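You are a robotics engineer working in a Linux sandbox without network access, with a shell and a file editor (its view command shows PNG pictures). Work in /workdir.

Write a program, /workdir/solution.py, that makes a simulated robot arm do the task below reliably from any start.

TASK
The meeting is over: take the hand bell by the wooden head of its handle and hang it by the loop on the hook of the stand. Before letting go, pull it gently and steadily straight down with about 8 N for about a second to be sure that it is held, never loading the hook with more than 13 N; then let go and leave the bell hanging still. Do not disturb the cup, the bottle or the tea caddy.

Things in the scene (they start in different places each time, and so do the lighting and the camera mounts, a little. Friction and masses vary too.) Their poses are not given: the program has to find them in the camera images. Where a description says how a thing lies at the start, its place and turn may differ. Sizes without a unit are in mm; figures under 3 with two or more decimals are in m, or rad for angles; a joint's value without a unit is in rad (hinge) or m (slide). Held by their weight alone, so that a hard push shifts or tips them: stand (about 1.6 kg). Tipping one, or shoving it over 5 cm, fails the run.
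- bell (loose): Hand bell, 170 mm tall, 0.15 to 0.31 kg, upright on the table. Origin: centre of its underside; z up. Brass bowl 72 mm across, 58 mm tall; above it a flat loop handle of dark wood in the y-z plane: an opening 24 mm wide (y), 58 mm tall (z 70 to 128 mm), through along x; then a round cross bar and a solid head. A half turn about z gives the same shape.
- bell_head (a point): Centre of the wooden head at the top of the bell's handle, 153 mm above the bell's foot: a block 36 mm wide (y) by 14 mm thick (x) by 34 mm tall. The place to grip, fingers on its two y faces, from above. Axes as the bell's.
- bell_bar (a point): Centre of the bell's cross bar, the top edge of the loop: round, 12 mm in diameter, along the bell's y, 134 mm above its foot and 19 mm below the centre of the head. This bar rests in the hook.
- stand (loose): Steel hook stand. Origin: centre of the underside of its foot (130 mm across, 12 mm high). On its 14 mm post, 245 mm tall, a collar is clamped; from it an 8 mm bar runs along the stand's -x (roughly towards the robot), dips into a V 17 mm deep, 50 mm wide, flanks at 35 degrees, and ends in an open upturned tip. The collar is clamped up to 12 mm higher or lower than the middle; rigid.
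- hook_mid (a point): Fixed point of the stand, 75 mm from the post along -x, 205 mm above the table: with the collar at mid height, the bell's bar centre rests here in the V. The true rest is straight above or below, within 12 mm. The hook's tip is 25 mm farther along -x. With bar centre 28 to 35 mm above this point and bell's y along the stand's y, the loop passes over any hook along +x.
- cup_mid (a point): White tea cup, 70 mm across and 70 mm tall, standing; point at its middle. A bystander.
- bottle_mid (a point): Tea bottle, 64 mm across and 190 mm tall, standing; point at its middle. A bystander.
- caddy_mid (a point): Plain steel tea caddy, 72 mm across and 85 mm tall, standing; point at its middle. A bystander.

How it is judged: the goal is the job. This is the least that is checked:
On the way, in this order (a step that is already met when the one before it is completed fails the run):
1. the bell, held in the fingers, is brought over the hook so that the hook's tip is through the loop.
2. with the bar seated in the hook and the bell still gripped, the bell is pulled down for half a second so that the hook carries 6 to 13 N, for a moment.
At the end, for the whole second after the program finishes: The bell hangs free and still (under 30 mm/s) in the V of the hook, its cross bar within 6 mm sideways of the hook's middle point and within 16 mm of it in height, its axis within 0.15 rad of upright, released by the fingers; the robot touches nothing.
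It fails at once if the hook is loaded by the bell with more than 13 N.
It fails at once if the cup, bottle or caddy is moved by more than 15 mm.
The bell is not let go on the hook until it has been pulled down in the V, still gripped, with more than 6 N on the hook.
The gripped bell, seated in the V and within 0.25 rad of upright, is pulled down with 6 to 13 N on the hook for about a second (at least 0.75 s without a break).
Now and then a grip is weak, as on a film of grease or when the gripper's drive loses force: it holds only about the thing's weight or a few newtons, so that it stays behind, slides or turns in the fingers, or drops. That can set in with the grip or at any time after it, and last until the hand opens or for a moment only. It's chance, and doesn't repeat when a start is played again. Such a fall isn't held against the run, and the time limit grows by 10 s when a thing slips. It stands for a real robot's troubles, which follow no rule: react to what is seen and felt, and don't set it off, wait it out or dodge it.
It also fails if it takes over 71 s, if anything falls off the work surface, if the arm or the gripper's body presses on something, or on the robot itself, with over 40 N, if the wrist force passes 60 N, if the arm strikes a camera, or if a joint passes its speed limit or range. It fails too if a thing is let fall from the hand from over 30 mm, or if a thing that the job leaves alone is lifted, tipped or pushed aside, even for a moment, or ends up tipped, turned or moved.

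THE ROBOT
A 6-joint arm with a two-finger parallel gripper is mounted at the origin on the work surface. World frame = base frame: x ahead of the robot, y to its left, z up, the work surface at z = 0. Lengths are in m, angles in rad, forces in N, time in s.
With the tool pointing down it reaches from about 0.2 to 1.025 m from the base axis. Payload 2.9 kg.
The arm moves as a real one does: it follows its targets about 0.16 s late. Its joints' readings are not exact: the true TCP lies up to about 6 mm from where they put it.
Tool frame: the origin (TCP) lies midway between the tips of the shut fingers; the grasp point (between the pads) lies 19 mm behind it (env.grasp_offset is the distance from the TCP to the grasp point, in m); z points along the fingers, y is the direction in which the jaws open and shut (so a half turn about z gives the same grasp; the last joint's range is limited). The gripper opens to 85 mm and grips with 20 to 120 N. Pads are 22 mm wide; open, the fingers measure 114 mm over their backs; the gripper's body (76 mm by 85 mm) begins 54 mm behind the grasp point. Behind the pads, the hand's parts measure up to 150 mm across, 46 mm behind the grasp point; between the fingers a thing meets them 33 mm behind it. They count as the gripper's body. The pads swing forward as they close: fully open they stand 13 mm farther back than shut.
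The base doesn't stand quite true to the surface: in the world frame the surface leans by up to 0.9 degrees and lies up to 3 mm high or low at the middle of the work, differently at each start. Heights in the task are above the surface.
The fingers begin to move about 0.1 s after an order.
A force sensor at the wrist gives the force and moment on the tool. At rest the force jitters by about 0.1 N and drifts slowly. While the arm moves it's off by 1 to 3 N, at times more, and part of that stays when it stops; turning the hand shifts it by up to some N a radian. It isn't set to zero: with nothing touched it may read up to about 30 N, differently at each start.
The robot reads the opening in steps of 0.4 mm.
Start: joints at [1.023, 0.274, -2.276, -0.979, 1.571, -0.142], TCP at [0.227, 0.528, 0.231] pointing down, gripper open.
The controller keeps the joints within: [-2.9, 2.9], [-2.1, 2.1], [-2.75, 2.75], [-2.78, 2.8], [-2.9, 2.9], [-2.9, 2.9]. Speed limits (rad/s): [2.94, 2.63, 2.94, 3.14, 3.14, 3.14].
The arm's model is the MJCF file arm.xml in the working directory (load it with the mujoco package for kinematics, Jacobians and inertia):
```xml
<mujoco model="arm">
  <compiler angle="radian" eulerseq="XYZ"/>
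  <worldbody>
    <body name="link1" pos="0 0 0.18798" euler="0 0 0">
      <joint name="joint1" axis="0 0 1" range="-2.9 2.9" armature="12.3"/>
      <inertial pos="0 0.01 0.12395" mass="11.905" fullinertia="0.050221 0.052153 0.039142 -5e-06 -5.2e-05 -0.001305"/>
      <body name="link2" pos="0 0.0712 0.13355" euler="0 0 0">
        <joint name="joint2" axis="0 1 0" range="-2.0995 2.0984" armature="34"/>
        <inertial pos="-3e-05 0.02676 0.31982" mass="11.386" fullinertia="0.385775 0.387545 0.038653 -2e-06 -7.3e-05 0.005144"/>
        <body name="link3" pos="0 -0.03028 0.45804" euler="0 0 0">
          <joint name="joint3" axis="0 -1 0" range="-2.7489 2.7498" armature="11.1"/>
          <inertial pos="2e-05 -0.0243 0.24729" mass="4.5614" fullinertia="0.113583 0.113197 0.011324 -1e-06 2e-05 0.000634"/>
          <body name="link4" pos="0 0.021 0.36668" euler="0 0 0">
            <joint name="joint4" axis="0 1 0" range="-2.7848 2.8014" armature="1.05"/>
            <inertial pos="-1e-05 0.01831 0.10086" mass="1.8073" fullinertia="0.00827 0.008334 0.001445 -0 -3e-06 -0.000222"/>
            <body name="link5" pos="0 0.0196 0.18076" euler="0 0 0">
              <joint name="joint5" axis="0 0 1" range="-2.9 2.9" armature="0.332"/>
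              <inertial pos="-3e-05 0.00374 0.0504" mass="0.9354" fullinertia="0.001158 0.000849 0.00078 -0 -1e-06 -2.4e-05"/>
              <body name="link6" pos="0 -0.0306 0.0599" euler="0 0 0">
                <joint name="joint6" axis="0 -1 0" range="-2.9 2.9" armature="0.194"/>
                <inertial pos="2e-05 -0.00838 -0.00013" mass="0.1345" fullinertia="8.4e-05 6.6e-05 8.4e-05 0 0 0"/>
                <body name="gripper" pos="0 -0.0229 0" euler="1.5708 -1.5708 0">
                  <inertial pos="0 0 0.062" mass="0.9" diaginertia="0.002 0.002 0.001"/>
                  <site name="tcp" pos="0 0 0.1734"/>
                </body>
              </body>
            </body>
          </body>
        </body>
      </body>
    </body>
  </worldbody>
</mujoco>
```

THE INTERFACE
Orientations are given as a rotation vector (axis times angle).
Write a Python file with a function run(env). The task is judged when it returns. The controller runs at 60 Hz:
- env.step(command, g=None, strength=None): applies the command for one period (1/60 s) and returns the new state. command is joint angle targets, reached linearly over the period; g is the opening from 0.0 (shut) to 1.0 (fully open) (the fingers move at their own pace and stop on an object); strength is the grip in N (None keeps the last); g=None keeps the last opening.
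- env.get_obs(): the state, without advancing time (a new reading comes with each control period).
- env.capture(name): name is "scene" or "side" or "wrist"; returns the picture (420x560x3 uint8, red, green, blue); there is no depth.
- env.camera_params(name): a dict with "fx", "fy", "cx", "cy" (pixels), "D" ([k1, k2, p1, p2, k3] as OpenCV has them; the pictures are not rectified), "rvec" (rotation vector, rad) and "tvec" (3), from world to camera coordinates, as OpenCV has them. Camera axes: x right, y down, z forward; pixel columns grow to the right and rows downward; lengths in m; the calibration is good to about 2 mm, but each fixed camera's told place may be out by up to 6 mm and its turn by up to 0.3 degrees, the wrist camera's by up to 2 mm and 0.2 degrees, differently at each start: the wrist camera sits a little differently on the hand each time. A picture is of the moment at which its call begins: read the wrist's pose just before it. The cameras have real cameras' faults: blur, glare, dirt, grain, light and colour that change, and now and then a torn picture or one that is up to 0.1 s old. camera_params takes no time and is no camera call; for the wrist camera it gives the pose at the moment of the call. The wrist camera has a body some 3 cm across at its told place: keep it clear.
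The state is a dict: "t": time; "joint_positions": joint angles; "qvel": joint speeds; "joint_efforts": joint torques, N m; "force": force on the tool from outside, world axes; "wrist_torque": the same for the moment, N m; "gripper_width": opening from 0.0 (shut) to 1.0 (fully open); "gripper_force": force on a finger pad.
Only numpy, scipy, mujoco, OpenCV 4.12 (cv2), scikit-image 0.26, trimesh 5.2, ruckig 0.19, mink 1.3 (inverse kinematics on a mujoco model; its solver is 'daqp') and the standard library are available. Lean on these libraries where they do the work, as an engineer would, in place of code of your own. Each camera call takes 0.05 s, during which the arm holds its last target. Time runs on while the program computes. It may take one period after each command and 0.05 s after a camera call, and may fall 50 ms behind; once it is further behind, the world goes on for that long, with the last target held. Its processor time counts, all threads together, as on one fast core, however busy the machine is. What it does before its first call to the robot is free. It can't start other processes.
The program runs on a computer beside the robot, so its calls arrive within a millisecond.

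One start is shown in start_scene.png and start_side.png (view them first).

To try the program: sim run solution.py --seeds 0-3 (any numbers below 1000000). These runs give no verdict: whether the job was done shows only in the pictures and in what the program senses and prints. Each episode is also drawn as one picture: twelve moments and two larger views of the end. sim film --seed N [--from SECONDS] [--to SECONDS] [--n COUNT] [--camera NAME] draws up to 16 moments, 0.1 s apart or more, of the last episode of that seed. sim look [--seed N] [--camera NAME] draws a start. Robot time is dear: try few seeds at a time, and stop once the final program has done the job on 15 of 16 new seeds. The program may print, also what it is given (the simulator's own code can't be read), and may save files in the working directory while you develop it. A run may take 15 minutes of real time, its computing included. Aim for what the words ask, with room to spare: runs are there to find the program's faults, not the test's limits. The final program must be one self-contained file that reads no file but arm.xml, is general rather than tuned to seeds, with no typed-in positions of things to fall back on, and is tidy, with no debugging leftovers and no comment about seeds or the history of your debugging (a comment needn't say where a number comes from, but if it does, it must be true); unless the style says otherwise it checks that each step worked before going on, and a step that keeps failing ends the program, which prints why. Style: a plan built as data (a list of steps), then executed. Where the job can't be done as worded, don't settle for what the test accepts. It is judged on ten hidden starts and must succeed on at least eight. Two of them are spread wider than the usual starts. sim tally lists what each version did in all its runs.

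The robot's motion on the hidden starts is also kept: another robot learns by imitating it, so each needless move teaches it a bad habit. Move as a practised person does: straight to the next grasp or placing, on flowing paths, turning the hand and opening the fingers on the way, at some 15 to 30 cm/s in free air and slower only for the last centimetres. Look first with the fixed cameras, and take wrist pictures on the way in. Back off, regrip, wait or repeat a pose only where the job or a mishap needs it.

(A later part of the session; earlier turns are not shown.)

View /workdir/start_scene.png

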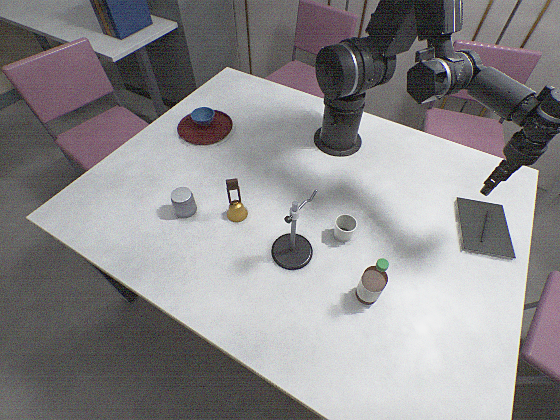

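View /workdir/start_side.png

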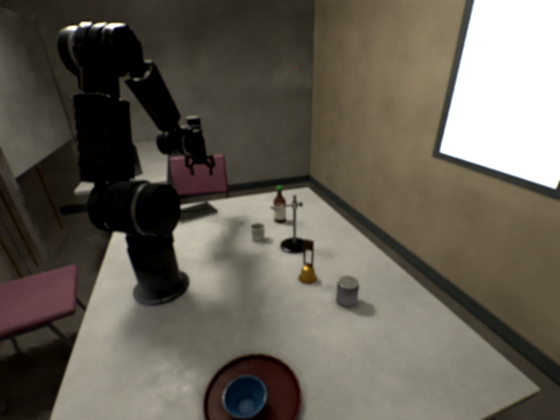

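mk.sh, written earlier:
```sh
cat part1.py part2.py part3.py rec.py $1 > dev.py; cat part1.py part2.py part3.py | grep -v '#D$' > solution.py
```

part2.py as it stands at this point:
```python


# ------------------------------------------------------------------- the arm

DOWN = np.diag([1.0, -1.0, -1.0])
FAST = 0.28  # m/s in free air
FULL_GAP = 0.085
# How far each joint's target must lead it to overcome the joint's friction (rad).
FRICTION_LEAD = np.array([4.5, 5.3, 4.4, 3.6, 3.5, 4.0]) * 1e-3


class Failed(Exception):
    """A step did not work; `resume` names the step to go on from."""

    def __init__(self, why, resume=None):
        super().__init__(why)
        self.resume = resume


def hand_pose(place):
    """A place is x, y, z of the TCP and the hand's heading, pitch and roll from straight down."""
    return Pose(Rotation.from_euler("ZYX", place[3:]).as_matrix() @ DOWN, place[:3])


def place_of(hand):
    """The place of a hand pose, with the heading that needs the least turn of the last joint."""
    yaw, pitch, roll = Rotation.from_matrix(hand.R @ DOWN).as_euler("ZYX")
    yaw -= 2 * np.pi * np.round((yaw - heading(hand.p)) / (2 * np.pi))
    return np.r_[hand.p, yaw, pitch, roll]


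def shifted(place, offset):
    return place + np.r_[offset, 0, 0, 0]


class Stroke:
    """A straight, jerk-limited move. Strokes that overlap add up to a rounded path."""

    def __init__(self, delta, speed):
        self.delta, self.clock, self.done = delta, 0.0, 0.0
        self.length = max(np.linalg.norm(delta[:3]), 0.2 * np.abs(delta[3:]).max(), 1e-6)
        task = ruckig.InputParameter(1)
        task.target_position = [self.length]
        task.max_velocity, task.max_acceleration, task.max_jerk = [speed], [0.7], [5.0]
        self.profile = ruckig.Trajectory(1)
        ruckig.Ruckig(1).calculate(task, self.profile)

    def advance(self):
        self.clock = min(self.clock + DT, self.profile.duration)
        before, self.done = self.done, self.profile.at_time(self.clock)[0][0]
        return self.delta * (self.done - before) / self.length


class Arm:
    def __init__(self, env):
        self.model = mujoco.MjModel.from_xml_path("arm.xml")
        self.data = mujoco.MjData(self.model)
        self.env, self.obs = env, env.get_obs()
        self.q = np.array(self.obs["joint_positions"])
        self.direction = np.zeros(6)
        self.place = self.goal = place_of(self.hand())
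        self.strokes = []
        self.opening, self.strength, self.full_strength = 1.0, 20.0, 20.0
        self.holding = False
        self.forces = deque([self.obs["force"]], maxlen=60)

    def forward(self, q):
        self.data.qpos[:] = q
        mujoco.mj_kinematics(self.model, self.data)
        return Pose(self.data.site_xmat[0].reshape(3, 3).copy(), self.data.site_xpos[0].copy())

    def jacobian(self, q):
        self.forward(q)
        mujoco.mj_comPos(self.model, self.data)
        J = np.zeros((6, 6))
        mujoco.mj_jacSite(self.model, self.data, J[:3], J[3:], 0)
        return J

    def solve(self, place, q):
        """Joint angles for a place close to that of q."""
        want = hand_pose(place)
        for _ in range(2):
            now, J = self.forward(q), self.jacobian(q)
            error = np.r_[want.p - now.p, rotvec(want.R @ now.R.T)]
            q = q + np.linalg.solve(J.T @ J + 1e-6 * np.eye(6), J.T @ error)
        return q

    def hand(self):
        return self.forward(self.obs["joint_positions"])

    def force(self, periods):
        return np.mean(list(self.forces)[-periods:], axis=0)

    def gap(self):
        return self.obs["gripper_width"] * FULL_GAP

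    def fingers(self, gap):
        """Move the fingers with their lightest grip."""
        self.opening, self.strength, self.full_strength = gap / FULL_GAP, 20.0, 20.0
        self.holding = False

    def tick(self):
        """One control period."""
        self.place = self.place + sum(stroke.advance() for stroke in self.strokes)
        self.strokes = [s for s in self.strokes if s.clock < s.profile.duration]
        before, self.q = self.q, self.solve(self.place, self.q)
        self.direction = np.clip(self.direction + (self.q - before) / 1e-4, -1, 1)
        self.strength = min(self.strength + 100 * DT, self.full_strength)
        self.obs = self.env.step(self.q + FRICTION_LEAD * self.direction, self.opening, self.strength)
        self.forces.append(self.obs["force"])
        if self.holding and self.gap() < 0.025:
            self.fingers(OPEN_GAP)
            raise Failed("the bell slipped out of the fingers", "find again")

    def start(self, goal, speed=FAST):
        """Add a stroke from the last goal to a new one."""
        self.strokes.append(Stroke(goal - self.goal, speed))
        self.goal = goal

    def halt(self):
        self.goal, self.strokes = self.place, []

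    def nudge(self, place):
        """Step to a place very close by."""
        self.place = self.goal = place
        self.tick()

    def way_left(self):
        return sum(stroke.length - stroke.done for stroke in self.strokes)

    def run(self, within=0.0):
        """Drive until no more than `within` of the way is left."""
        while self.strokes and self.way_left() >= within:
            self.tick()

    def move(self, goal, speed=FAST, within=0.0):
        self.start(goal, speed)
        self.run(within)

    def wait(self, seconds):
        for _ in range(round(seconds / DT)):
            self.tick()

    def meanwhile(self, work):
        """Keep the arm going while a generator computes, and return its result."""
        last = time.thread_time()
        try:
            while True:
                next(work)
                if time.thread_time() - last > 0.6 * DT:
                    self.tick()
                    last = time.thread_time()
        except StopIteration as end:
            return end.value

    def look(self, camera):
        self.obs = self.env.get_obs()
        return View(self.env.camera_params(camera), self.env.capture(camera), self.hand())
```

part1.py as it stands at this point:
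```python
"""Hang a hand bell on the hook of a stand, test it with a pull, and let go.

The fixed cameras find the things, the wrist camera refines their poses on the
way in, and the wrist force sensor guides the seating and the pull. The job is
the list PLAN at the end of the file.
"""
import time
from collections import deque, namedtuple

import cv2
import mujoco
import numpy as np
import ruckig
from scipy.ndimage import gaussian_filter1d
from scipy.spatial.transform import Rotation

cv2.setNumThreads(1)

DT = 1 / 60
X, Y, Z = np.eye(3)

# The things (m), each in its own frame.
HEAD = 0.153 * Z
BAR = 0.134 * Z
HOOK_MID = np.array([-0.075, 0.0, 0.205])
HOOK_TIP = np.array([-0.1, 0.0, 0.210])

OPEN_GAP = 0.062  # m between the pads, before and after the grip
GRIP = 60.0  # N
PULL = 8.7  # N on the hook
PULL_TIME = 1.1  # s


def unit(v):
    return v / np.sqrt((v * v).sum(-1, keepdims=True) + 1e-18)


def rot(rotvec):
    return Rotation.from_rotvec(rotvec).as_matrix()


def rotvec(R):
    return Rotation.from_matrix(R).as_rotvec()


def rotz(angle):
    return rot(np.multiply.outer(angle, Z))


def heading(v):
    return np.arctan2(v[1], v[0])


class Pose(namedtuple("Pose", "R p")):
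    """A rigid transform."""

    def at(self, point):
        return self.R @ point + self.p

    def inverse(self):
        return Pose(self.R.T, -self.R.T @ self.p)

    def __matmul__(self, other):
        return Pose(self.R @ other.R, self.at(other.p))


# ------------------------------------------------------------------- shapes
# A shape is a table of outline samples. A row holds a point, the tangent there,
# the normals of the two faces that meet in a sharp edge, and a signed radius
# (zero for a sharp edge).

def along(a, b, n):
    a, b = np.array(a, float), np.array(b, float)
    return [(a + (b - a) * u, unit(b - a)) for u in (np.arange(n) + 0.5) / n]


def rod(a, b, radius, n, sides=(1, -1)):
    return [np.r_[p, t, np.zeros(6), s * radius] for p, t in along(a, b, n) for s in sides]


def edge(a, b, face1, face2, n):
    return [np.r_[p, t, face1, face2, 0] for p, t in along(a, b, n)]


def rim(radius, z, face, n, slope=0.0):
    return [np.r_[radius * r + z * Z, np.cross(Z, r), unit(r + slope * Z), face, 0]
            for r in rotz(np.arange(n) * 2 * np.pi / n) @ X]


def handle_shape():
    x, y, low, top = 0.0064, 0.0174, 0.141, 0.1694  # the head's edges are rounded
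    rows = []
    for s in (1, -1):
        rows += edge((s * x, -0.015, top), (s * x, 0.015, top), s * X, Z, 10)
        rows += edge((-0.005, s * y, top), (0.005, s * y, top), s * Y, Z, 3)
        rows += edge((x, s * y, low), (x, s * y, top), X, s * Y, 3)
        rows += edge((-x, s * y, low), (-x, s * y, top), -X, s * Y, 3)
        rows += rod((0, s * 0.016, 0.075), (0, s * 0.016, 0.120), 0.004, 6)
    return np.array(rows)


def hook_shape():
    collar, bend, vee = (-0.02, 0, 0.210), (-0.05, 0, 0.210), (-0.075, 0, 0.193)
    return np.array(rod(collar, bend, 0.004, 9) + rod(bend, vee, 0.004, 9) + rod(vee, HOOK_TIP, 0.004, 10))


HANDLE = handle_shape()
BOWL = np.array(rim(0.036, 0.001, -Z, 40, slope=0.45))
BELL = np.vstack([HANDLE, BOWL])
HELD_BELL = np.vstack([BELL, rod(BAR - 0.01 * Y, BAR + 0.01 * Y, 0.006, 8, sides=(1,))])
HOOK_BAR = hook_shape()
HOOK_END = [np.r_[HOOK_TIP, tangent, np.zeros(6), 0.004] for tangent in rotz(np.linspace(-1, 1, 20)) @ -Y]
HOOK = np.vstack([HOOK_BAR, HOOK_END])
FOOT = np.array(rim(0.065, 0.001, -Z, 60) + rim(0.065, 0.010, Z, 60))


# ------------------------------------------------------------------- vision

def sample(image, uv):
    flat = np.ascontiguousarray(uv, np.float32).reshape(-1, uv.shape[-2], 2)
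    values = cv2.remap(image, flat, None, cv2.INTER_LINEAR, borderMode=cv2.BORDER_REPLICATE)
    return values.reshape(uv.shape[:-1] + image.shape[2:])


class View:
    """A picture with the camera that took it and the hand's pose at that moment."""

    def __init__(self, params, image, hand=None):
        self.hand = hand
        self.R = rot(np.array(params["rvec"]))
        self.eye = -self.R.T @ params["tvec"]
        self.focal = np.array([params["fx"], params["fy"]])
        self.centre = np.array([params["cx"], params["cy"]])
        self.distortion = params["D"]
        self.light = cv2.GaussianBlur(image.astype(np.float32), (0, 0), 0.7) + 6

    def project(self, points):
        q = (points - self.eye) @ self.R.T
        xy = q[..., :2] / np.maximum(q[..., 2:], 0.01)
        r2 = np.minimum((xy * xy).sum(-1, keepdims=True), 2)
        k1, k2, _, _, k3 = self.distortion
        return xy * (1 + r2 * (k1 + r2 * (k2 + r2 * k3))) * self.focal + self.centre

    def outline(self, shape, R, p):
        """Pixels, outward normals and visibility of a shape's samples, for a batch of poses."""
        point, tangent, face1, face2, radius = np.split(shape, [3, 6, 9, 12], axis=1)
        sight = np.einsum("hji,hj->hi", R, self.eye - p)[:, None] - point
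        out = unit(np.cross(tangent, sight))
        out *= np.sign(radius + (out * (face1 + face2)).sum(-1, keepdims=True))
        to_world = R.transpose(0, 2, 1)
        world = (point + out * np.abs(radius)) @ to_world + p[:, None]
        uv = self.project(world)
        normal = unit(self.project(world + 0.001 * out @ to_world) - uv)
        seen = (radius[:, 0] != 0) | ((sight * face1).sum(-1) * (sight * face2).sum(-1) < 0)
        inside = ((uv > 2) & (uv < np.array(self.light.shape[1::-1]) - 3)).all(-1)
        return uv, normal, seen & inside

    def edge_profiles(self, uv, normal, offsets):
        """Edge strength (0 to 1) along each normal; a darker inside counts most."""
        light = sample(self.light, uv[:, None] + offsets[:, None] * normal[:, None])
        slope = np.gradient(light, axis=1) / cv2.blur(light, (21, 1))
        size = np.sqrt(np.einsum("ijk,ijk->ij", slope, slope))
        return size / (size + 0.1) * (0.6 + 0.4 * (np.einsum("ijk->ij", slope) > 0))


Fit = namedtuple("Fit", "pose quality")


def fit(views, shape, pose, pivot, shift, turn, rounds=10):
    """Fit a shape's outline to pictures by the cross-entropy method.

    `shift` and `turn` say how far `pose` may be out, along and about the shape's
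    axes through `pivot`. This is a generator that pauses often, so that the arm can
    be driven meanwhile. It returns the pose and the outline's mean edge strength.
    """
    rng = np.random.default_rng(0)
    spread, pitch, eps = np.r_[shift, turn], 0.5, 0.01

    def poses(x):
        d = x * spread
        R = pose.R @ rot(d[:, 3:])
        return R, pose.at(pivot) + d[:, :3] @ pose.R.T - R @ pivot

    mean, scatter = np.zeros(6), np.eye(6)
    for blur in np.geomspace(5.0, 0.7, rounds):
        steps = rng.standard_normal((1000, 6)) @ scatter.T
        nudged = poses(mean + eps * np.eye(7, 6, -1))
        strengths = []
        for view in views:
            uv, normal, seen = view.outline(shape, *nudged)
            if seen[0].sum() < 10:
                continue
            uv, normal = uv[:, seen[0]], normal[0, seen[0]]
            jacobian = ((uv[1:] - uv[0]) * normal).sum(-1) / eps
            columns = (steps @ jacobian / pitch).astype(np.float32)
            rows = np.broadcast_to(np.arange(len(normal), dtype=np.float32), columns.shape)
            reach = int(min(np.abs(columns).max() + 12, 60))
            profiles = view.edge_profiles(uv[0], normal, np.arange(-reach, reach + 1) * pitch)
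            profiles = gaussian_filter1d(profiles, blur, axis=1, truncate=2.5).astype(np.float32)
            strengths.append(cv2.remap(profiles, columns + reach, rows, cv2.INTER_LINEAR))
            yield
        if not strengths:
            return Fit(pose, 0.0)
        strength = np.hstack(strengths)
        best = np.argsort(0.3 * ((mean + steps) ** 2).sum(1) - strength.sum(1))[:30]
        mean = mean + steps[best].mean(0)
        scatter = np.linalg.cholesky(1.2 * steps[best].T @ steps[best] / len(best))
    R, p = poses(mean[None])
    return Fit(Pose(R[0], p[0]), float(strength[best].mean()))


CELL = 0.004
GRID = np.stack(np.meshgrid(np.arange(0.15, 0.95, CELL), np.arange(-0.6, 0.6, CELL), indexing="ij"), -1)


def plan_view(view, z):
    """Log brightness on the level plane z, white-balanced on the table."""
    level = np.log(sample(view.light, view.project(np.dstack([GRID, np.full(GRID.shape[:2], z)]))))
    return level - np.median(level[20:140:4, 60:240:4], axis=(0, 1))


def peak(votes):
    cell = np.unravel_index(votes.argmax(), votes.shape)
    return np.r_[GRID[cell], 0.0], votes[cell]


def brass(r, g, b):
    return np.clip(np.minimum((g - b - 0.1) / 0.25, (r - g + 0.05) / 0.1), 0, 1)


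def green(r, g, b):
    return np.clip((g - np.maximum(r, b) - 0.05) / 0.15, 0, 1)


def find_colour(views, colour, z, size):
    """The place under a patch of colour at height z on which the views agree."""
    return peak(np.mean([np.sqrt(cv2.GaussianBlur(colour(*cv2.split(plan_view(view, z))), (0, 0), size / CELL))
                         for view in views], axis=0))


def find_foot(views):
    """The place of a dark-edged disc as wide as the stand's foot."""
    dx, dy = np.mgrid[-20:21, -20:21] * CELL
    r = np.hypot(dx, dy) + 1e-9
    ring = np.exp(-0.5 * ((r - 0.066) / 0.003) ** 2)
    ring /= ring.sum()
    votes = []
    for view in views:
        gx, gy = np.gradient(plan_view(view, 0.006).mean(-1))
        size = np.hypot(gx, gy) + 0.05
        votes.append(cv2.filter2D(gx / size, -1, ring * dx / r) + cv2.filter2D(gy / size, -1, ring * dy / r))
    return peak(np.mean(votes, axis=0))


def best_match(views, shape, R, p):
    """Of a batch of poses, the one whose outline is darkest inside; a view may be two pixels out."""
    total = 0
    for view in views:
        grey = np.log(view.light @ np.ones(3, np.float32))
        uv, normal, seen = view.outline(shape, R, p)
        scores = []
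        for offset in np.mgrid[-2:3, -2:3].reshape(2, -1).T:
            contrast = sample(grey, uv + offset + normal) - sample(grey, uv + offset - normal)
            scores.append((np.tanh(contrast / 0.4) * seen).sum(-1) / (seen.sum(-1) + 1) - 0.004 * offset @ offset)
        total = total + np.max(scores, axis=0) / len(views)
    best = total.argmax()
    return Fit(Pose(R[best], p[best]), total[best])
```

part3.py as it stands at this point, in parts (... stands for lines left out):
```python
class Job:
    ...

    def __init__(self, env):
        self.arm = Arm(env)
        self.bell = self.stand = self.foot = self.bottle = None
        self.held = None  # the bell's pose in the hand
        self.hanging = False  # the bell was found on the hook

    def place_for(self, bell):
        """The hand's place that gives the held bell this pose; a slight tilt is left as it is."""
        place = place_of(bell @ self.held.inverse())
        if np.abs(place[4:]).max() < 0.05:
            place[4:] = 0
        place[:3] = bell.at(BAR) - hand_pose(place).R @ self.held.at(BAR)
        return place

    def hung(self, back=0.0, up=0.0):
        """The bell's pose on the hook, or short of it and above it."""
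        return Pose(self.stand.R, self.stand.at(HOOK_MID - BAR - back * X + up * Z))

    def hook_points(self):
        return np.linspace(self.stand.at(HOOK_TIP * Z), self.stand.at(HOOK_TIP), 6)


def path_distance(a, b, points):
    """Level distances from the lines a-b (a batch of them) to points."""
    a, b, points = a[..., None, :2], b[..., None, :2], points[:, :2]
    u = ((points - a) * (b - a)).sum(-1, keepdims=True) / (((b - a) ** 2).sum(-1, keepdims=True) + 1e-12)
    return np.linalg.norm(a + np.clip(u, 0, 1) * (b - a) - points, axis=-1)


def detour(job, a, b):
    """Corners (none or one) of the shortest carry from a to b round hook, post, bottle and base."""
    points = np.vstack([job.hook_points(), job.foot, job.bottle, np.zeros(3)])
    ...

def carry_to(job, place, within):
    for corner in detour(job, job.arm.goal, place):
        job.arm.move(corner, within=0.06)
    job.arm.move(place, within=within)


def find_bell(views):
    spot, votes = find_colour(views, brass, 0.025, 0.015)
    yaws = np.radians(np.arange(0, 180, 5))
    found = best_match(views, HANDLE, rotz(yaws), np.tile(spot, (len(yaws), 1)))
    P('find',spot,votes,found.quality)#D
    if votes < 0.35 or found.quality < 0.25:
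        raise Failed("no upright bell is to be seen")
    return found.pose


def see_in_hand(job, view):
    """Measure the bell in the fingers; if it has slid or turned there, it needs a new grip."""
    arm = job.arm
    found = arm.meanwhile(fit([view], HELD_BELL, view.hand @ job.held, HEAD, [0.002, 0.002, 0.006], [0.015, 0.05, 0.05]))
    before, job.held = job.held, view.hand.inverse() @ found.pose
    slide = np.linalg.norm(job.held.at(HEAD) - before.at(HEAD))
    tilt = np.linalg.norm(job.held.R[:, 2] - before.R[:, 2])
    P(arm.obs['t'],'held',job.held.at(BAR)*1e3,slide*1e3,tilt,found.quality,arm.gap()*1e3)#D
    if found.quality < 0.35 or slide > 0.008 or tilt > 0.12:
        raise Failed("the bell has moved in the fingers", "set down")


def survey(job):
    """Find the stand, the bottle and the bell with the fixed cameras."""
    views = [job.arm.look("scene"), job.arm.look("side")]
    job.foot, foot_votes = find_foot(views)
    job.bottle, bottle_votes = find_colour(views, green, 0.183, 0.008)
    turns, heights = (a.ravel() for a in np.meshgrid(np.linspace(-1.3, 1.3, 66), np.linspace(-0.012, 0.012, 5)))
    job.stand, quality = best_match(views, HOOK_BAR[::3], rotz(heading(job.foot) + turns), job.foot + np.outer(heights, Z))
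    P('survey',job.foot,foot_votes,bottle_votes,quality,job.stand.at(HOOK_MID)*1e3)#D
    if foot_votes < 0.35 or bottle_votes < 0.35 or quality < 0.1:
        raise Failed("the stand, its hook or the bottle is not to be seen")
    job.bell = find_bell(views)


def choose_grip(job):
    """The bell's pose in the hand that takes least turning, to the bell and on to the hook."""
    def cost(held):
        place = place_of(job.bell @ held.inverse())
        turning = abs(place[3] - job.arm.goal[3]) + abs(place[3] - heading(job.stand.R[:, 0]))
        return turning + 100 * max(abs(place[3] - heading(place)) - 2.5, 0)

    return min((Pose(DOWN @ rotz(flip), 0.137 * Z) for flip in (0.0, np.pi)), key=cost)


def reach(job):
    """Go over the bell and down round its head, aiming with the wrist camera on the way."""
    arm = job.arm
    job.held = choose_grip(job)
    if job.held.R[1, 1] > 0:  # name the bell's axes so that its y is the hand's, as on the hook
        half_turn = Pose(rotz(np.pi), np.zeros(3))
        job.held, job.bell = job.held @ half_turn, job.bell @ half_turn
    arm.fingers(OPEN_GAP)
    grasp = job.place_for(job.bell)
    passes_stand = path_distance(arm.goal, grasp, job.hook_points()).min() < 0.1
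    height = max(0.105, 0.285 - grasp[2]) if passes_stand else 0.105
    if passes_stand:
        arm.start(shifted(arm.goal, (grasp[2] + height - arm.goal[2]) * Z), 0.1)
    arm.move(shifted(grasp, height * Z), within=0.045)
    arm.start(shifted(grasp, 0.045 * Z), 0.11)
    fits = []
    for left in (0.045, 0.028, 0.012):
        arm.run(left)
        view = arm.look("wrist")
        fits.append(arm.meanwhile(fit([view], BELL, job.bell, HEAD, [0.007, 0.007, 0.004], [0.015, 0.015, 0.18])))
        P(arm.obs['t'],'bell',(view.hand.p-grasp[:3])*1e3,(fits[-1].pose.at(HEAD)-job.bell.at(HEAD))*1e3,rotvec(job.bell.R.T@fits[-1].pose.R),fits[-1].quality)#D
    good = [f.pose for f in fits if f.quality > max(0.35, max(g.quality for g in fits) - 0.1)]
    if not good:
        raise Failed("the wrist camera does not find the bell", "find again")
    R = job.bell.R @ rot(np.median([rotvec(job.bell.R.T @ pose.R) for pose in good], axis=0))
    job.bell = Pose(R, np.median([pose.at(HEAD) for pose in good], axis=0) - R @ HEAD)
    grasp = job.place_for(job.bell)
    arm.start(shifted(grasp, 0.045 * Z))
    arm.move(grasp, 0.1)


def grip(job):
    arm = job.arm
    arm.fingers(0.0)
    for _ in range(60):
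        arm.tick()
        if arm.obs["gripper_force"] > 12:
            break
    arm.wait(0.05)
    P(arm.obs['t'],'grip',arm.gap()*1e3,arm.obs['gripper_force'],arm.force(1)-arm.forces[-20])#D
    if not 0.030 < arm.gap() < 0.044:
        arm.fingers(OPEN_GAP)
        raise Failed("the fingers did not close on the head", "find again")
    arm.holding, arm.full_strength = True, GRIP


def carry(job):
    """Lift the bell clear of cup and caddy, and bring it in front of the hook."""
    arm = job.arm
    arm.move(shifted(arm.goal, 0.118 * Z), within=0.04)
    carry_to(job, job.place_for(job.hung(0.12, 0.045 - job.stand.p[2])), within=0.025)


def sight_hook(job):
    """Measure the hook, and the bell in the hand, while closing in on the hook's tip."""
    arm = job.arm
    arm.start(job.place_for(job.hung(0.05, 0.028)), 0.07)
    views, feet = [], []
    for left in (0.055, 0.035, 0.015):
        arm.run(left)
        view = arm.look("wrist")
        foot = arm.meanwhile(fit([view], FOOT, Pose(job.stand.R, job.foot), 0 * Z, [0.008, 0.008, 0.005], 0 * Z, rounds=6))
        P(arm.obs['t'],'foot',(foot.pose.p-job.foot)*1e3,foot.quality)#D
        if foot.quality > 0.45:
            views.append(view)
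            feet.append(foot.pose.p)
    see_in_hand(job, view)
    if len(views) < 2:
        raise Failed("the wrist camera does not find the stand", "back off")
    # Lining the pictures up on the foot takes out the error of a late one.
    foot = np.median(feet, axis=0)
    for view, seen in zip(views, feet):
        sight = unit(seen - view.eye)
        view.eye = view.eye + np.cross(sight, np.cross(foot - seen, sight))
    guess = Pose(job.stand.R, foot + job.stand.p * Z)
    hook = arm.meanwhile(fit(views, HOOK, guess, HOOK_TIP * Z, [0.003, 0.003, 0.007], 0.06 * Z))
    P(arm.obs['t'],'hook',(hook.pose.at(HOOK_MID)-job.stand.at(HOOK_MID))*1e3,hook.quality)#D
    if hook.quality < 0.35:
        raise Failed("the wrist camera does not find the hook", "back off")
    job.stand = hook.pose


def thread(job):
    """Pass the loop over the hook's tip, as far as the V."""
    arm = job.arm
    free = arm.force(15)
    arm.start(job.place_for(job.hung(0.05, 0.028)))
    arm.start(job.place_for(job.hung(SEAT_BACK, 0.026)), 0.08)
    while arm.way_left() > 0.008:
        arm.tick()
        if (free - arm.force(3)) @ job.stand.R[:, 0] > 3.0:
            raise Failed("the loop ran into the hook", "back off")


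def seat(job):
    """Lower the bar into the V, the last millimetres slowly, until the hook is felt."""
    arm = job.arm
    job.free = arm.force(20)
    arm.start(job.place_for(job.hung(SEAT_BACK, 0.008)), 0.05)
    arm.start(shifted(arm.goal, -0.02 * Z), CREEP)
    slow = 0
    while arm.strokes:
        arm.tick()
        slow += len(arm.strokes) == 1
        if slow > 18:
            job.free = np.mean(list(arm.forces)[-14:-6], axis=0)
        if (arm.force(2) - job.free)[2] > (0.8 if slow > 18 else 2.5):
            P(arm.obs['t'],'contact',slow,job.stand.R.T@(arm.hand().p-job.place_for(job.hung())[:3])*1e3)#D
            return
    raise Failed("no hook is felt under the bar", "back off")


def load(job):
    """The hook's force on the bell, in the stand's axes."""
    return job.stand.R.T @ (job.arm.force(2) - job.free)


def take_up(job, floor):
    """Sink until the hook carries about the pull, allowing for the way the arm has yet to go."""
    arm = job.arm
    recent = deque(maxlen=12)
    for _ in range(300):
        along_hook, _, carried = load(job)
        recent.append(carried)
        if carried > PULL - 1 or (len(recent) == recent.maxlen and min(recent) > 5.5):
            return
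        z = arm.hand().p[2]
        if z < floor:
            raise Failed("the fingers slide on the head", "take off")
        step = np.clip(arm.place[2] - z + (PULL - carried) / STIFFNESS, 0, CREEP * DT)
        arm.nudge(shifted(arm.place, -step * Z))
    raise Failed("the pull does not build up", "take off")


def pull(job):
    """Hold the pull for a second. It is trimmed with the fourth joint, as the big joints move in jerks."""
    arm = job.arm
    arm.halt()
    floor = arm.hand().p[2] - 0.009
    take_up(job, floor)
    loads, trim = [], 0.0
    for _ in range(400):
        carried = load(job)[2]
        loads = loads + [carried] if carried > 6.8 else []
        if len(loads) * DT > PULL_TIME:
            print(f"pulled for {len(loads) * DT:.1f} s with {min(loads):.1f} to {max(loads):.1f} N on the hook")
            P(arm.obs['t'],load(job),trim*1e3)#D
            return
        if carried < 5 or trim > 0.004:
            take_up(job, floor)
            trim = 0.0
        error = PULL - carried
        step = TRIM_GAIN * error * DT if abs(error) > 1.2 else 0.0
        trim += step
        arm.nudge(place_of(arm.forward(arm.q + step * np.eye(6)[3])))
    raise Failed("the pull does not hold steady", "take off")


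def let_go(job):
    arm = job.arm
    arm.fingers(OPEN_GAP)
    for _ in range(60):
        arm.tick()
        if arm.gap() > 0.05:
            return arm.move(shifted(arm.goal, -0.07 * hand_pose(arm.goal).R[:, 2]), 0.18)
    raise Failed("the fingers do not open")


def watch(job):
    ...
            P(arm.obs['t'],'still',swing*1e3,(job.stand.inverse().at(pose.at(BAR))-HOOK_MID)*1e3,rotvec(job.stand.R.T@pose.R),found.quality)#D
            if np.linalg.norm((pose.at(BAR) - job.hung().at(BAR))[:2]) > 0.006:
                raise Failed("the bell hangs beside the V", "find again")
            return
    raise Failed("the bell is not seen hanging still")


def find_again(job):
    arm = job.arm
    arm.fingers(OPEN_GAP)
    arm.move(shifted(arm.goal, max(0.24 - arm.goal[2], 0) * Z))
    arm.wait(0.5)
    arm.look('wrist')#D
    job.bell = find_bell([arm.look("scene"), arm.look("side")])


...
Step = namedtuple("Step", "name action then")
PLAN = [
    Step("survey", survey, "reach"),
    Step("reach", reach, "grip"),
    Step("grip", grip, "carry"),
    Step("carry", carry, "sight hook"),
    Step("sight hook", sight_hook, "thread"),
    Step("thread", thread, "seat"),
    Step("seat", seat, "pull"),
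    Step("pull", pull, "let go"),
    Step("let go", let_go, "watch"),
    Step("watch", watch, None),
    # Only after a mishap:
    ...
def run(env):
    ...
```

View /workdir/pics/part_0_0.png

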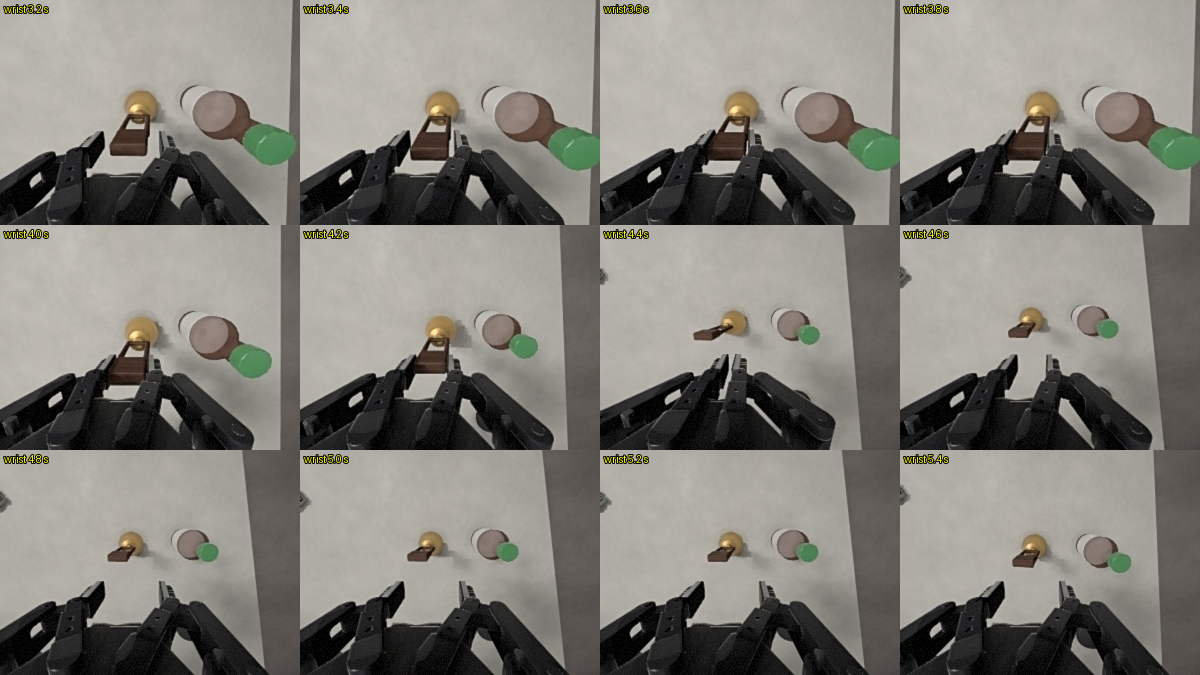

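```bash
cd /workdir; python - <<'E'
s=open('part2.py').read()
s=s.replace('''# How far each joint's target must lead it to overcome the joint's friction (rad).
FRICTION_LEAD = np.array([4.5, 5.3, 4.4, 3.6, 3.5, 4.0]) * 1e-3
''','''# When a joint starts or reverses, its target is put ahead to overcome its friction (rad).
# The lead fades (s) as the servo's own integrator takes over.
FRICTION_LEAD = np.array([3.0, 5.3, 4.0, 3.0, 0.0, 3.0]) * 1e-3
LEAD_FADE = 0.25
''')
s=s.replace("self.direction = np.zeros(6)","self.direction, self.lead = np.zeros(6), np.zeros(6)")
s=s.replace('''        self.direction = np.clip(self.direction + (self.q - before) / 1e-4, -1, 1)
''','''        direction = np.clip(self.direction + (self.q - before) / 5e-4, -1, 1)
        self.lead = self.lead * (1 - DT / LEAD_FADE) + FRICTION_LEAD * (direction - self.direction)
        self.direction = direction
''').replace("self.q + FRICTION_LEAD * self.direction","self.q + self.lead")
s=s.replace('''    def wait(self''','''    def move_until(self, goal, speed, stop):
        """Move until `stop()` is true, and say whether it came true."""
        self.start(goal, speed)
        while self.strokes:
            self.tick()
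            if stop():
                self.halt()
                return True
        return False

    def bent(self, joint, angle):
        """The place reached by turning one joint alone."""
        return place_of(self.forward(self.q + angle * np.eye(6)[joint]))

    def wait(self''')
s=s.replace("FULL_GAP = 0.085\n","FULL_GAP = 0.085\nSHOULDER, WRIST = 1, 3\n")
open('part2.py','w').write(s)
s=open('part1.py').read()
s=s.replace('''PULL_TIME = 1.1  # s
''','''PULL_TIME = 1.1  # s
CREEP = 0.004  # m/s on to the hook
STIFFNESS = 14e3  # N/m of the gripped bell on the hook
''')
open('part1.py','w').write(s)

s=open('part3.py').read()
def rep(a,b,new):
    global s
    i=s.index(a);j=s.index(b,i) if b else len(s);s=s[:i]+new+s[j:]
rep('        self.held = None','    def place_for','''        self.held = self.gripped = None  # the bell's pose in the hand, now and when it was gripped
        self.hanging = False  # the bell was last found on the hook
        self.overview = None  # the first picture of the table
        self.free = None  # the wrist's reading with the bell held clear of the hook

''')
rep('    def hook_points','def path_distance','''    def hook_points(self):
        return np.linspace(self.stand.at(HOOK_TIP * Z), self.stand.at(HOOK_TIP), 6)

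    def load(self):
        """The hook's force on the bell, in the stand's axes."""
        return self.stand.R.T @ (self.arm.force(2) - self.free)


''')
rep('def find_bell','def survey','''def free_spot(job):
    """A bare patch of table near the hand, with room for the hand above it."""
    level = cv2.GaussianBlur(plan_view(job.overview, 0.0).mean(-1), (0, 0), 1.0)
    clutter = cv2.dilate(np.hypot(*np.gradient(level)), cv2.getStructuringElement(cv2.MORPH_ELLIPSE, (33, 33)))
    cost = np.linalg.norm(GRID - job.arm.goal[:2], axis=-1) + 15 * np.maximum(clutter - 0.02, 0)
    for point, margin in ((job.stand.at(HOOK_TIP), 0.08), (job.foot, 0.18), (job.bottle, 0.16), (0 * Z, 0.33)):
        cost += np.linalg.norm(GRID - point[:2], axis=-1) < margin
    return peak(-cost)[0]


def find_bell(views, may_lie=False):
    """The bell on the table: its bowl by colour, its handle by outline."""
    spot, votes = find_colour(views, brass, BOWL_MID[2], 0.015)
    R = rotz(np.radians(np.arange(0, 180, 5)))
    p = np.tile(spot, (len(R), 1))
    if may_lie:
        turns = rotz(np.radians(np.arange(0, 360, 3)))
        for lying in (rot(1.74 * Y), rot(1.68 * Y) @ rotz(np.pi / 2)):  # head flat, head on edge
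            R, p = np.vstack([R, turns @ lying]), np.vstack([p, spot + 0.031 * Z - turns @ lying @ BOWL_MID])
    found = best_match(views, HANDLE, R, p)
    P('find',spot*1e3,votes,found.quality,found.pose.R[:,2],found.pose.R[2])#D
    if votes < 0.35 or found.quality < 0.25:
        raise Failed("the bell is not to be seen")
    return found.pose


def room_for_hand(job, hand):
    """The least distance from the fingers, the hand's body and its camera to the stand and the bottle."""
    post = job.foot + np.outer(np.linspace(0.02, 0.25, 12), Z)
    bottle = job.bottle + np.outer(np.linspace(0.03, 0.17, 8), Z)
    points = (np.vstack([job.hook_points(), post, bottle]) - hand.p) @ hand.R
    radii = np.repeat([0.004, 0.012, 0.032], [6, 12, 8])
    boxes = (([-0.02, -0.055, -0.3], [0.02, 0.055, 0.0]),
             ([-0.04, -0.07, -0.3], [0.04, 0.07, -0.06]),
             ([0.05, 0.005, -0.3], [0.085, 0.04, -0.125]))
    return min((np.linalg.norm(points - np.clip(points, *box), axis=1) - radii).min() for box in boxes)


def choose_grip(job):
    """Settle how to hold the bell: with room for the hand and the least turning, upright if possible.

    The bell's axes are renamed by a half turn if need be, so that its y opposes the hand's.
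    """
    options = []
    for flip in (0.0, np.pi):
        bell = job.bell @ Pose(rotz(flip), 0 * Z)
        yaw = heading(bell.R[:, 2]) + flip if is_lying(bell) else heading(bell.R[:, 0])
        for pitch in (0.0, 0.3, -0.3) + (() if is_lying(bell) else (0.55, -0.55)):
            R = rotz(yaw) @ rot(pitch * Y) @ DOWN
            hand = Pose(R, bell.at(HEAD) + (0.006 if is_lying(bell) else 0.017) * R[:, 2])
            place = place_of(hand)
            turning = abs(place[3] - job.arm.goal[3]) + abs(place[3] - heading(job.stand.R[:, 0]))
            over_range = max(abs(place[3] - heading(place)) - 2.5, 0)
            cramped = max(0.008 - room_for_hand(job, hand), 0)
            options.append((turning + 20 * abs(pitch) + 100 * over_range + 3000 * cramped, bell, hand))
    _, job.bell, hand = min(options, key=lambda option: option[0])
    job.held = hand.inverse() @ job.bell


def is_lying(bell):
    return bell.R[2, 2] < 0.5


def grasp_place(job, above=0.0):
    place = job.place_for(job.bell, HEAD)
    return shifted(place, -above * hand_pose(place).R[:, 2])


def aim(job, marks):
    """Refine the bell's pose from wrist pictures, taken with these lengths of way left."""
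    arm = job.arm
    turn = [0.07, 0.03, 0.1] if is_lying(job.bell) else [0.02, 0.02, 0.18]
    fits = []
    for mark in marks:
        arm.run(mark)
        fits.append(arm.meanwhile(fit([arm.look("wrist")], BELL, job.bell, HEAD, [0.007, 0.007, 0.005], turn)))
        P(arm.obs['t'],'bell',(fits[-1].pose.at(HEAD)-job.bell.at(HEAD))*1e3,rotvec(job.bell.R.T@fits[-1].pose.R),fits[-1].quality)#D
    good = [f.pose for f in fits if f.quality > max(0.35, max(g.quality for g in fits) - 0.1)]
    if not good:
        raise Failed("the wrist camera does not find the bell", "find again")
    R = job.bell.R @ rot(np.median([rotvec(job.bell.R.T @ pose.R) for pose in good], axis=0))
    job.bell = Pose(R, np.median([pose.at(HEAD) for pose in good], axis=0) - R @ HEAD)


def see_in_hand(job, view):
    """Measure the bell's pose in the fingers, and say whether that worked."""
    found = job.arm.meanwhile(fit([view], HELD_BELL, view.hand @ job.held, HEAD,
                                  [0.002, 0.0015, 0.008], [0.015, 0.07, 0.05], rounds=12))
    P(job.arm.obs['t'],'held',(view.hand.inverse() @ found.pose).at(BAR)*1e3,job.gripped.at(BAR)*1e3,found.quality,job.arm.gap()*1e3,job.arm.obs['gripper_force'])#D
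    if found.quality > 0.4:
        job.held = view.hand.inverse() @ found.pose
    return found.quality > 0.4


def check_grip(job, view, remedy):
    if not see_in_hand(job, view):
        raise Failed("the bell is not seen where it was gripped", remedy)
    slide = np.linalg.norm(job.held.at(HEAD) - job.gripped.at(HEAD))
    tilt = np.linalg.norm(job.held.R[:, 2] - job.gripped.R[:, 2])
    if slide > 0.010 or tilt > 0.15:
        raise Failed("the bell has moved in the fingers", remedy)
    if job.arm.obs["gripper_force"] < 0.3 * GRIP:
        raise Failed("the grip has gone weak", remedy)


# ------------------------------------------------------------------- the steps

''')
s=s.replace('''    def place_for(self, bell):''','''    def place_for(self, bell, point=BAR):''').replace("bell.at(BAR) - hand_pose(place).R @ self.held.at(BAR)","bell.at(point) - hand_pose(place).R @ self.held.at(point)")
s=s.replace('''this pose; a slight tilt is left as it is."""''','''this pose, exactly so at `point`; a slight tilt stays."""''')
s=s.replace('''        if np.abs(place[4:]).max() < 0.05:
            place[4:] = 0
''','''        place[4:] *= np.abs(place[4:]) > 0.06
''')
s=s.replace('''    job.foot, foot_votes''','''    job.overview = views[0]
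    job.foot, foot_votes''')
i=s.rindex('def choose_grip');j=s.index('def sight_hook')
s=s[:i]+'''def reach(job):
    """Go over the bell and down round its head, aiming with the wrist camera on the way."""
    arm = job.arm
    choose_grip(job)
    arm.fingers(OPEN_GAP)
    over = grasp_place(job, 0.105)
    passes_stand = path_distance(arm.goal, over, job.hook_points()).min() < 0.1
    over[2] = max(over[2], 0.285 if passes_stand else 0.235)
    if passes_stand:
        arm.start(shifted(arm.goal, (over[2] - arm.goal[2]) * Z), 0.1)
    arm.move(over, within=0.045)
    arm.start(grasp_place(job, 0.045), 0.12)
    aim(job, (0.045, 0.028, 0.012))
    arm.start(grasp_place(job, 0.045))
    arm.move(grasp_place(job), 0.04 if is_lying(job.bell) else 0.1)
    return "stand up" if is_lying(job.bell) else None


def close_fingers(arm, least_gap):
    arm.fingers(0.0)
    for _ in range(60):
        arm.tick()
        if arm.obs["gripper_force"] > 12:
            break
    arm.wait(0.05)
    P(arm.obs['t'],'grip',arm.gap()*1e3,arm.obs['gripper_force'],arm.force(1)-arm.forces[-20])#D
    if not least_gap < arm.gap() < 0.044 or arm.obs["gripper_force"] < 12:
        arm.fingers(OPEN_GAP)
        raise Failed("the fingers have no firm hold of the head", "regrip")


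def grip(job):
    """Close lightly. The pads push down as they tighten, so the full grip comes with the lift."""
    arm = job.arm
    if job.hanging:
        arm.wait(0.6)
    close_fingers(arm, 0.030)
    held = arm.hand().inverse() @ job.bell
    job.held = job.gripped = Pose(held.R, held.p - held.at(HEAD) * Y)
    arm.holding = True
    return "ease" if job.hanging else None


def carry(job):
    """Lift the bell clear of cup and caddy, and bring it in front of the hook."""
    arm = job.arm
    arm.full_strength = GRIP
    arm.move(shifted(arm.goal, -0.118 * hand_pose(arm.goal).R[:, 2]), within=0.04)
    if abs(arm.goal[4]) > 0.2:  # a slanting grip only serves to fetch the bell from beside the stand
        return "set down"
    carry_to(job, job.place_for(job.hung(0.12, 0.045 - job.stand.p[2])), within=0.025)


'''+s[j:]
s=s.replace('    see_in_hand(job, view)\n    if len','    check_grip(job, view, "set down")\n    if len')
rep('def seat','def let_go','''def seat(job):
    """Lower the bar into the V, the last millimetres slowly, until the hook is felt."""
    arm = job.arm
    job.free = arm.force(15)
    arm.start(job.place_for(job.hung(up=0.008)), 0.05)
    while arm.way_left() > 0.0005:
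        arm.tick()
        if job.load()[2] > 3.0:
            raise Failed("the bar met the hook early", "ease")
    arm.start(shifted(arm.goal, -0.02 * Z), CREEP)
    creeping = 0.0
    while arm.strokes:
        arm.tick()
        creeping += DT
        if creeping > 0.4:
            job.free = np.median(list(arm.forces)[-18:-6], axis=0)
        if job.load()[2] > (0.8 if creeping > 0.4 else 2.5):
            P(arm.obs['t'],'contact',creeping,job.stand.R.T@(arm.hand().p-job.place_for(job.hung())[:3])*1e3)#D
            return arm.halt()
    raise Failed("no hook is felt under the bar", "take off")


def pull(job):
    """Sink until the hook carries the pull, allowing for the way the arm has yet to go."""
    arm = job.arm
    touch = arm.hand().p[2]
    for _ in range(round(1.5 / DT)):
        sideways, _, carried = job.load()
        if carried > PULL - 1:
            return None
        if abs(sideways) > 3.8:
            job.stand = job.stand @ Pose(np.eye(3), np.sign(sideways) * 0.0015 * X)
            raise Failed("the bar sits on a flank of the V", "ease")
        step = np.clip(arm.place[2] - arm.hand().p[2] + (PULL - carried) / STIFFNESS, 0, CREEP * DT)
        arm.nudge(shifted(arm.place, -step * Z))
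    P('nobuild',job.load(),(touch - arm.hand().p[2])*1e3)#D
    if job.load()[2] > 7:
        return None
    if touch - arm.hand().p[2] > 0.002:
        raise Failed("the fingers slide on the head", "take off")
    raise Failed("the pull does not build up", "ease")


def hold(job):
    """Keep up the pull. An excess is let off at the wrist, as the big joints only start with a jerk."""
    arm = job.arm
    loads = []
    for _ in range(round(PULL_TIME / DT)):
        loads.append(job.load()[2])
        if loads[-1] < 6.4:
            raise Failed("the pull gave way", "ease")
        arm.nudge(arm.bent(WRIST, -0.001 * DT * max(loads[-1] - PULL - 0.5, 0)))
    P(arm.obs['t'],job.load())#D
    print(f"pulled for {PULL_TIME} s with {min(loads):.1f} to {max(loads):.1f} N on the hook")


''')
s=s.replace("job.hung(SEAT_BACK, 0.026)","job.hung(up=0.027)")
rep('def find_again',None,'''def back_off(job):
    job.arm.move(job.place_for(job.hung(0.12, 0.035)), 0.15)


def ease(job):
    """Lift the bar just off the hook to seat it afresh; with the shoulder, as the wrist would dip first."""
    arm = job.arm
    arm.move(arm.bent(SHOULDER, -0.012 / np.linalg.norm(arm.place[:2])), 0.03)
    arm.full_strength = GRIP
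    arm.wait(0.6)
    check_grip(job, arm.look("wrist"), "take off")


def take_off(job):
    """Lift the untested bell off the hook, as it may not be let go there."""
    arm = job.arm
    arm.move(arm.bent(SHOULDER, -0.008), 0.02)
    arm.move_until(shifted(arm.goal, 0.06 * Z), 0.03, lambda: job.load()[2] < 0.7)
    see_in_hand(job, arm.look("wrist"))
    arm.move(job.place_for(job.hung(up=0.033)), 0.05)
    see_in_hand(job, arm.look("wrist"))
    arm.move(job.place_for(job.hung(up=0.033)), 0.05, within=0.002)
    arm.move(job.place_for(job.hung(0.09, 0.033)), 0.1, within=0.01)


def set_down(job):
    """Stand the bell on a bare patch of table."""
    arm = job.arm
    margin = 0.008 if see_in_hand(job, arm.look("wrist")) else 0.035
    down = job.place_for(Pose(rotz(arm.goal[3]), free_spot(job)))
    carry_to(job, shifted(down, 0.112 * Z), within=0.015)
    arm.move(shifted(down, margin * Z), 0.15)
    arm.wait(0.3)
    free = arm.force(6)
    if not arm.move_until(shifted(down, -0.025 * Z), 0.008, lambda: (arm.force(2) - free)[2] > 1.0):
        print("the table was not felt under the bell")
    job.bell, job.hanging = arm.hand() @ job.held, False


def regrip(job):
    """Open the hand, and put it squarely round the head again."""
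    arm = job.arm
    arm.fingers(OPEN_GAP)
    arm.wait(0.5)
    aim(job, (0, 0))
    choose_grip(job)
    place = grasp_place(job)
    if is_lying(job.bell) or np.linalg.norm((place - arm.goal)[:2]) > 0.015 or abs(place[3] - arm.goal[3]) > 0.5:
        return "find again"
    arm.move(place, 0.1)


def find_again(job):
    """Draw the hand clear and look for the bell, on the hook or on the table, until it is at rest."""
    arm = job.arm
    arm.fingers(OPEN_GAP)
    by_hook = path_distance(arm.goal, arm.goal, job.hook_points()).min() < 0.1
    arm.move(shifted(arm.goal, -max((0.29 if by_hook else 0.24) - arm.goal[2], 0) * hand_pose(arm.goal).R[:, 2]))
    last = None
    for _ in range(8):
        arm.wait(0.25)
        views = [arm.look("scene"), arm.look("side")]
        bowl = job.hung().at(BOWL_MID)
        spot, votes = find_colour(views, brass, bowl[2], 0.015)
        job.hanging = votes > 0.7 and np.linalg.norm((spot - bowl)[:2]) < 0.025
        job.bell = job.hung() if job.hanging else find_bell(views, may_lie=True)
        if last is not None and np.linalg.norm(job.bell.at(HEAD) - last) < 0.01:
            return
        last = job.bell.at(HEAD)
    raise Failed("the bell does not come to rest")


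def stand_up(job):
    """Tip a fallen bell back over its rim, holding the head so lightly that it turns between the pads."""
    arm = job.arm
    arm.wait(0.3)
    close_fingers(arm, 0.010)
    arm.fingers(arm.gap() - 0.001)

    def hold_lightly():
        arm.opening += 1e-4 * DT * (arm.obs["gripper_force"] - 6.0) / FULL_GAP
        if round(arm.obs['t']*60)%12==0: P(arm.obs['t'],arm.opening*85,arm.gap()*1e3,arm.obs['gripper_force'],arm.force(1),arm.place[2]*1e3)#D

    for _ in range(50):
        arm.tick()
        hold_lightly()
    axis = job.bell.R[:, 2]
    hinge = unit(np.cross(axis, Z))
    radius = job.bell.at(HEAD) - (job.bell.p + 0.036 * np.cross(axis, hinge))
    begin = arm.goal
    for share in (1 - np.cos(np.linspace(0, np.pi, 170))) / 2:
        arm.nudge(shifted(begin, rot(share * np.arccos(axis[2]) * hinge) @ radius - radius))
        hold_lightly()
    arm.wait(0.3)
    R = rot(np.arccos(axis[2]) * hinge) @ job.bell.R
    job.bell = Pose(R, job.bell.at(HEAD) + (arm.goal - begin)[:3] - R @ HEAD)


# A step goes on to `then`, unless it returns the name of another or fails.
Step = namedtuple("Step", "name action then")
PLAN = [
    Step("survey", survey, "reach"),
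    Step("reach", reach, "grip"),
    Step("grip", grip, "carry"),
    Step("carry", carry, "sight hook"),
    Step("sight hook", sight_hook, "thread"),
    Step("thread", thread, "seat"),
    Step("seat", seat, "pull"),
    Step("pull", pull, "hold"),
    Step("hold", hold, "let go"),
    Step("let go", let_go, "watch"),
    Step("watch", watch, None),
    # Only after a mishap:
    Step("back off", back_off, "sight hook"),
    Step("ease", ease, "seat"),
    Step("take off", take_off, "set down"),
    Step("set down", set_down, "regrip"),
    Step("regrip", regrip, "grip"),
    Step("find again", find_again, "reach"),
    Step("stand up", stand_up, "regrip"),
]
TRIES = 4


def run(env):
    job = Job(env)
    steps = {step.name: step for step in PLAN}
    failures = dict.fromkeys(steps, 0)
    name = PLAN[0].name
    while name:
        try:
            name = steps[name].action(job) or steps[name].then
        except Failed as failure:
            job.arm.halt()
            failures[name] += 1
            print(f"{job.arm.obs['t']:.1f} s, {name}: {failure}")
            if failures[name] == TRIES:
                print(f"giving up: '{name}' keeps failing")
                return
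            name = failure.resume or name
    print("the bell hangs still on the hook")
''')
open('part3.py','w').write(s)
s=open('part1.py').read()
s=s.replace("BAR = 0.134 * Z\n","BAR = 0.134 * Z\nBOWL_MID = 0.025 * Z\n",1)
open('part1.py','w').write(s)
E
sh mk.sh; sim run dev.py --seeds 0-3
```

```text
seed 0: ran (15.68 s)
  peaks (forces smoothed over 0.04 s; joint_speed as a share of its limit): {'wrist_N': 11.37, 'joint_speed': 0.35}
  printed:
    survey [ 0.67 -0.    0.  ] 0.75 0.9 0.39 [600.52  24.23 217.  ]
    find [594. 324.   0.] 0.91 0.67 [0. 0. 1.] [0. 0. 1.]
    2.08 bell [2.42 1.1  5.42] [-0.   -0.01 -0.15] 0.57
    2.27 bell [2.5  1.55 7.18] [-0.   -0.01 -0.17] 0.59
    2.45 bell [2.47 1.42 7.09] [-0.   -0.01 -0.18] 0.61
    3.52 grip 37.26 19.76 [-1.07  0.42  3.8 ]
    5.87 foot [12.33  4.44  1.12] 0.75
    6.2 foot [12.22  4.77  1.91] 0.76
    6.53 foot [11.88  4.85  2.02] 0.7
    6.6 held [-0.09  0.57  1.86] [0.21 0.03 2.02] 0.59 34.98 60.07
    6.65 hook [8.88 2.75 3.76] 0.51
    10.68 contact 2.87 [ 0.18 -0.33 -2.71]
    12.75 [-2.95  0.03  7.49]
    pulled for 1.1 s with 7.4 to 7.7 N on the hook
    14.38 still [1.45 0.41] [-0.1  -0.58 -2.77] [ 0.02 -0.01  0.01] 0.62
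    the bell hangs still on the hook
    tag 68339
seed 1: ran (16.55 s)
  peaks (forces smoothed over 0.04 s; joint_speed as a share of its limit): {'wrist_N': 18.67, 'joint_speed': 0.38}
  printed:
    survey [0.67 0.16 0.  ] 0.63 0.93 0.4 [594.13 134.55 199.  ]
    find [ 438. -224.    0.] 0.93 0.87 [0. 0. 1.] [0. 0. 1.]
    3.38 bell [-3.9  -5.97 -0.31] [0.   0.   0.01] 0.6
    3.57 bell [-4.27 -5.74 -0.1 ] [0.   0.   0.05] 0.6
    3.75 bell [-4.59 -5.66 -0.32] [-0.    0.    0.05] 0.61
    4.82 grip 37.26 19.7 [ 0.79 -0.38  5.7 ]
    7.18 foot [ 0.76  4.16 -2.87] 0.77
    7.52 foot [ 0.42  4.1  -3.1 ] 0.77
    7.85 foot [ 0.13  3.94 -3.2 ] 0.74
    7.92 held [ 1.76 -0.95 -0.27] [ 0.18 -0.1   4.23] 0.62 35.36 60.35
    7.97 hook [ 1.96 -1.37  2.91] 0.52
    11.02 contact 1.88 [-0.11  0.07  1.11]
    nobuild [-2.02  0.34  7.51] 0.53
    13.62 [-1.9   0.28  7.24]
    pulled for 1.1 s with 7.2 to 7.6 N on the hook
    15.25 still [0.13 0.33] [-0.8   0.26 -1.78] [-0.   -0.   -0.01] 0.58
    the bell hangs still on the hook
    tag 77265
seed 2: ran (15.88 s)
  peaks (forces smoothed over 0.04 s; joint_speed as a share of its limit): {'wrist_N': 17.91, 'joint_speed': 0.47}
  printed:
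    survey [0.66 0.05 0.  ] 0.74 0.9 0.46 [591.49  73.55 211.  ]
    find [ 458. -136.    0.] 0.94 0.82 [0. 0. 1.] [0. 0. 1.]
    3.1 bell [ -3.54 -13.74   1.4 ] [-0.   -0.01 -0.02] 0.49
    3.28 bell [ -3.22 -14.06   1.73] [-0.   -0.01 -0.03] 0.52
    3.47 bell [ -3.23 -14.03   1.84] [-0.   -0.01 -0.04] 0.55
    4.55 grip 35.36 23.59 [-0.63  1.09  6.07]
    6.63 foot [ 2.02 -3.58 -0.33] 0.72
    6.97 foot [ 1.73 -3.44 -0.33] 0.74
    7.3 foot [ 1.5  -3.43 -0.73] 0.71
    7.37 held [-0.23  0.46  4.31] [-0.06 -0.05  4.07] 0.52 34.98 60.01
    7.42 hook [-2.21 -6.51 -0.68] 0.5
    10.35 contact 1.77 [ 0.21 -0.28  1.73]
    nobuild [2.17 0.35 7.54] 0.73
    12.95 [2.47 0.39 7.55]
    pulled for 1.1 s with 7.5 to 7.7 N on the hook
    14.58 still [0.85 0.31] [ 0.12 -0.39 -0.72] [ 0.01 -0.01  0.01] 0.55
    the bell hangs still on the hook
    tag 86313
seed 3: ran (19.67 s)
  peaks (forces smoothed over 0.04 s; joint_speed as a share of its limit): {'wrist_N': 5.61, 'joint_speed': 0.3}
  printed:
    survey [ 0.65 -0.09  0.  ] 0.55 0.95 0.55 [579.6  -97.44 193.  ]
    find [446. 264.   0.] 0.93 0.75 [0. 0. 1.] [0. 0. 1.]
    1.82 bell [-6.75  0.65  1.48] [-0.   -0.02  0.06] 0.56
    2.0 bell [-7.74  0.7  -0.42] [-0.01 -0.02  0.09] 0.65
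    2.18 bell [-7.38  0.76  0.73] [-0.   -0.02  0.09] 0.67
    3.25 grip 35.74 20.64 [ 0.45 -0.54  2.89]
    5.8 foot [ 6.93  5.51 -1.33] 0.77
    6.15 foot [ 6.39  5.74 -1.4 ] 0.77
    6.55 foot [ 6.21  5.73 -1.26] 0.72
    6.57 held [0.01 0.4  2.14] [-0.19  0.11  3.07] 0.63 34.98 60.41
    6.63 hook [ 0.23 10.01  2.09] 0.55
    9.47 contact 1.67 [0.25 0.22 2.21]
    nobuild [-0.79 -0.23  5.55] 0.52
    11.0 s, pull: the pull does not build up
    12.2 held [-0.08  0.37  2.22] [-0.19  0.11  3.07] 0.58 34.98 60.44
    14.13 contact 1.68 [-0.03 -0.25  1.99]
    nobuild [-1.13  0.06  7.3 ] 0.55
    16.73 [-0.89 -0.08  7.09]
    pulled for 1.1 s with 7.1 to 7.4 N on the hook
    18.37 still [1.22 0.4 ] [-0.19  0.02  0.48] [ 0.   -0.02  0.  ] 0.64
    the bell hangs still on the hook
    tag 08551
seed 0 drawn, picture: /workdir/pics/film_27_0.png
seed 1 drawn, picture: /workdir/pics/film_27_1.png
seed 2 drawn, picture: /workdir/pics/film_27_2.png
seed 3 drawn, picture: /workdir/pics/film_27_3.png
4 run
```

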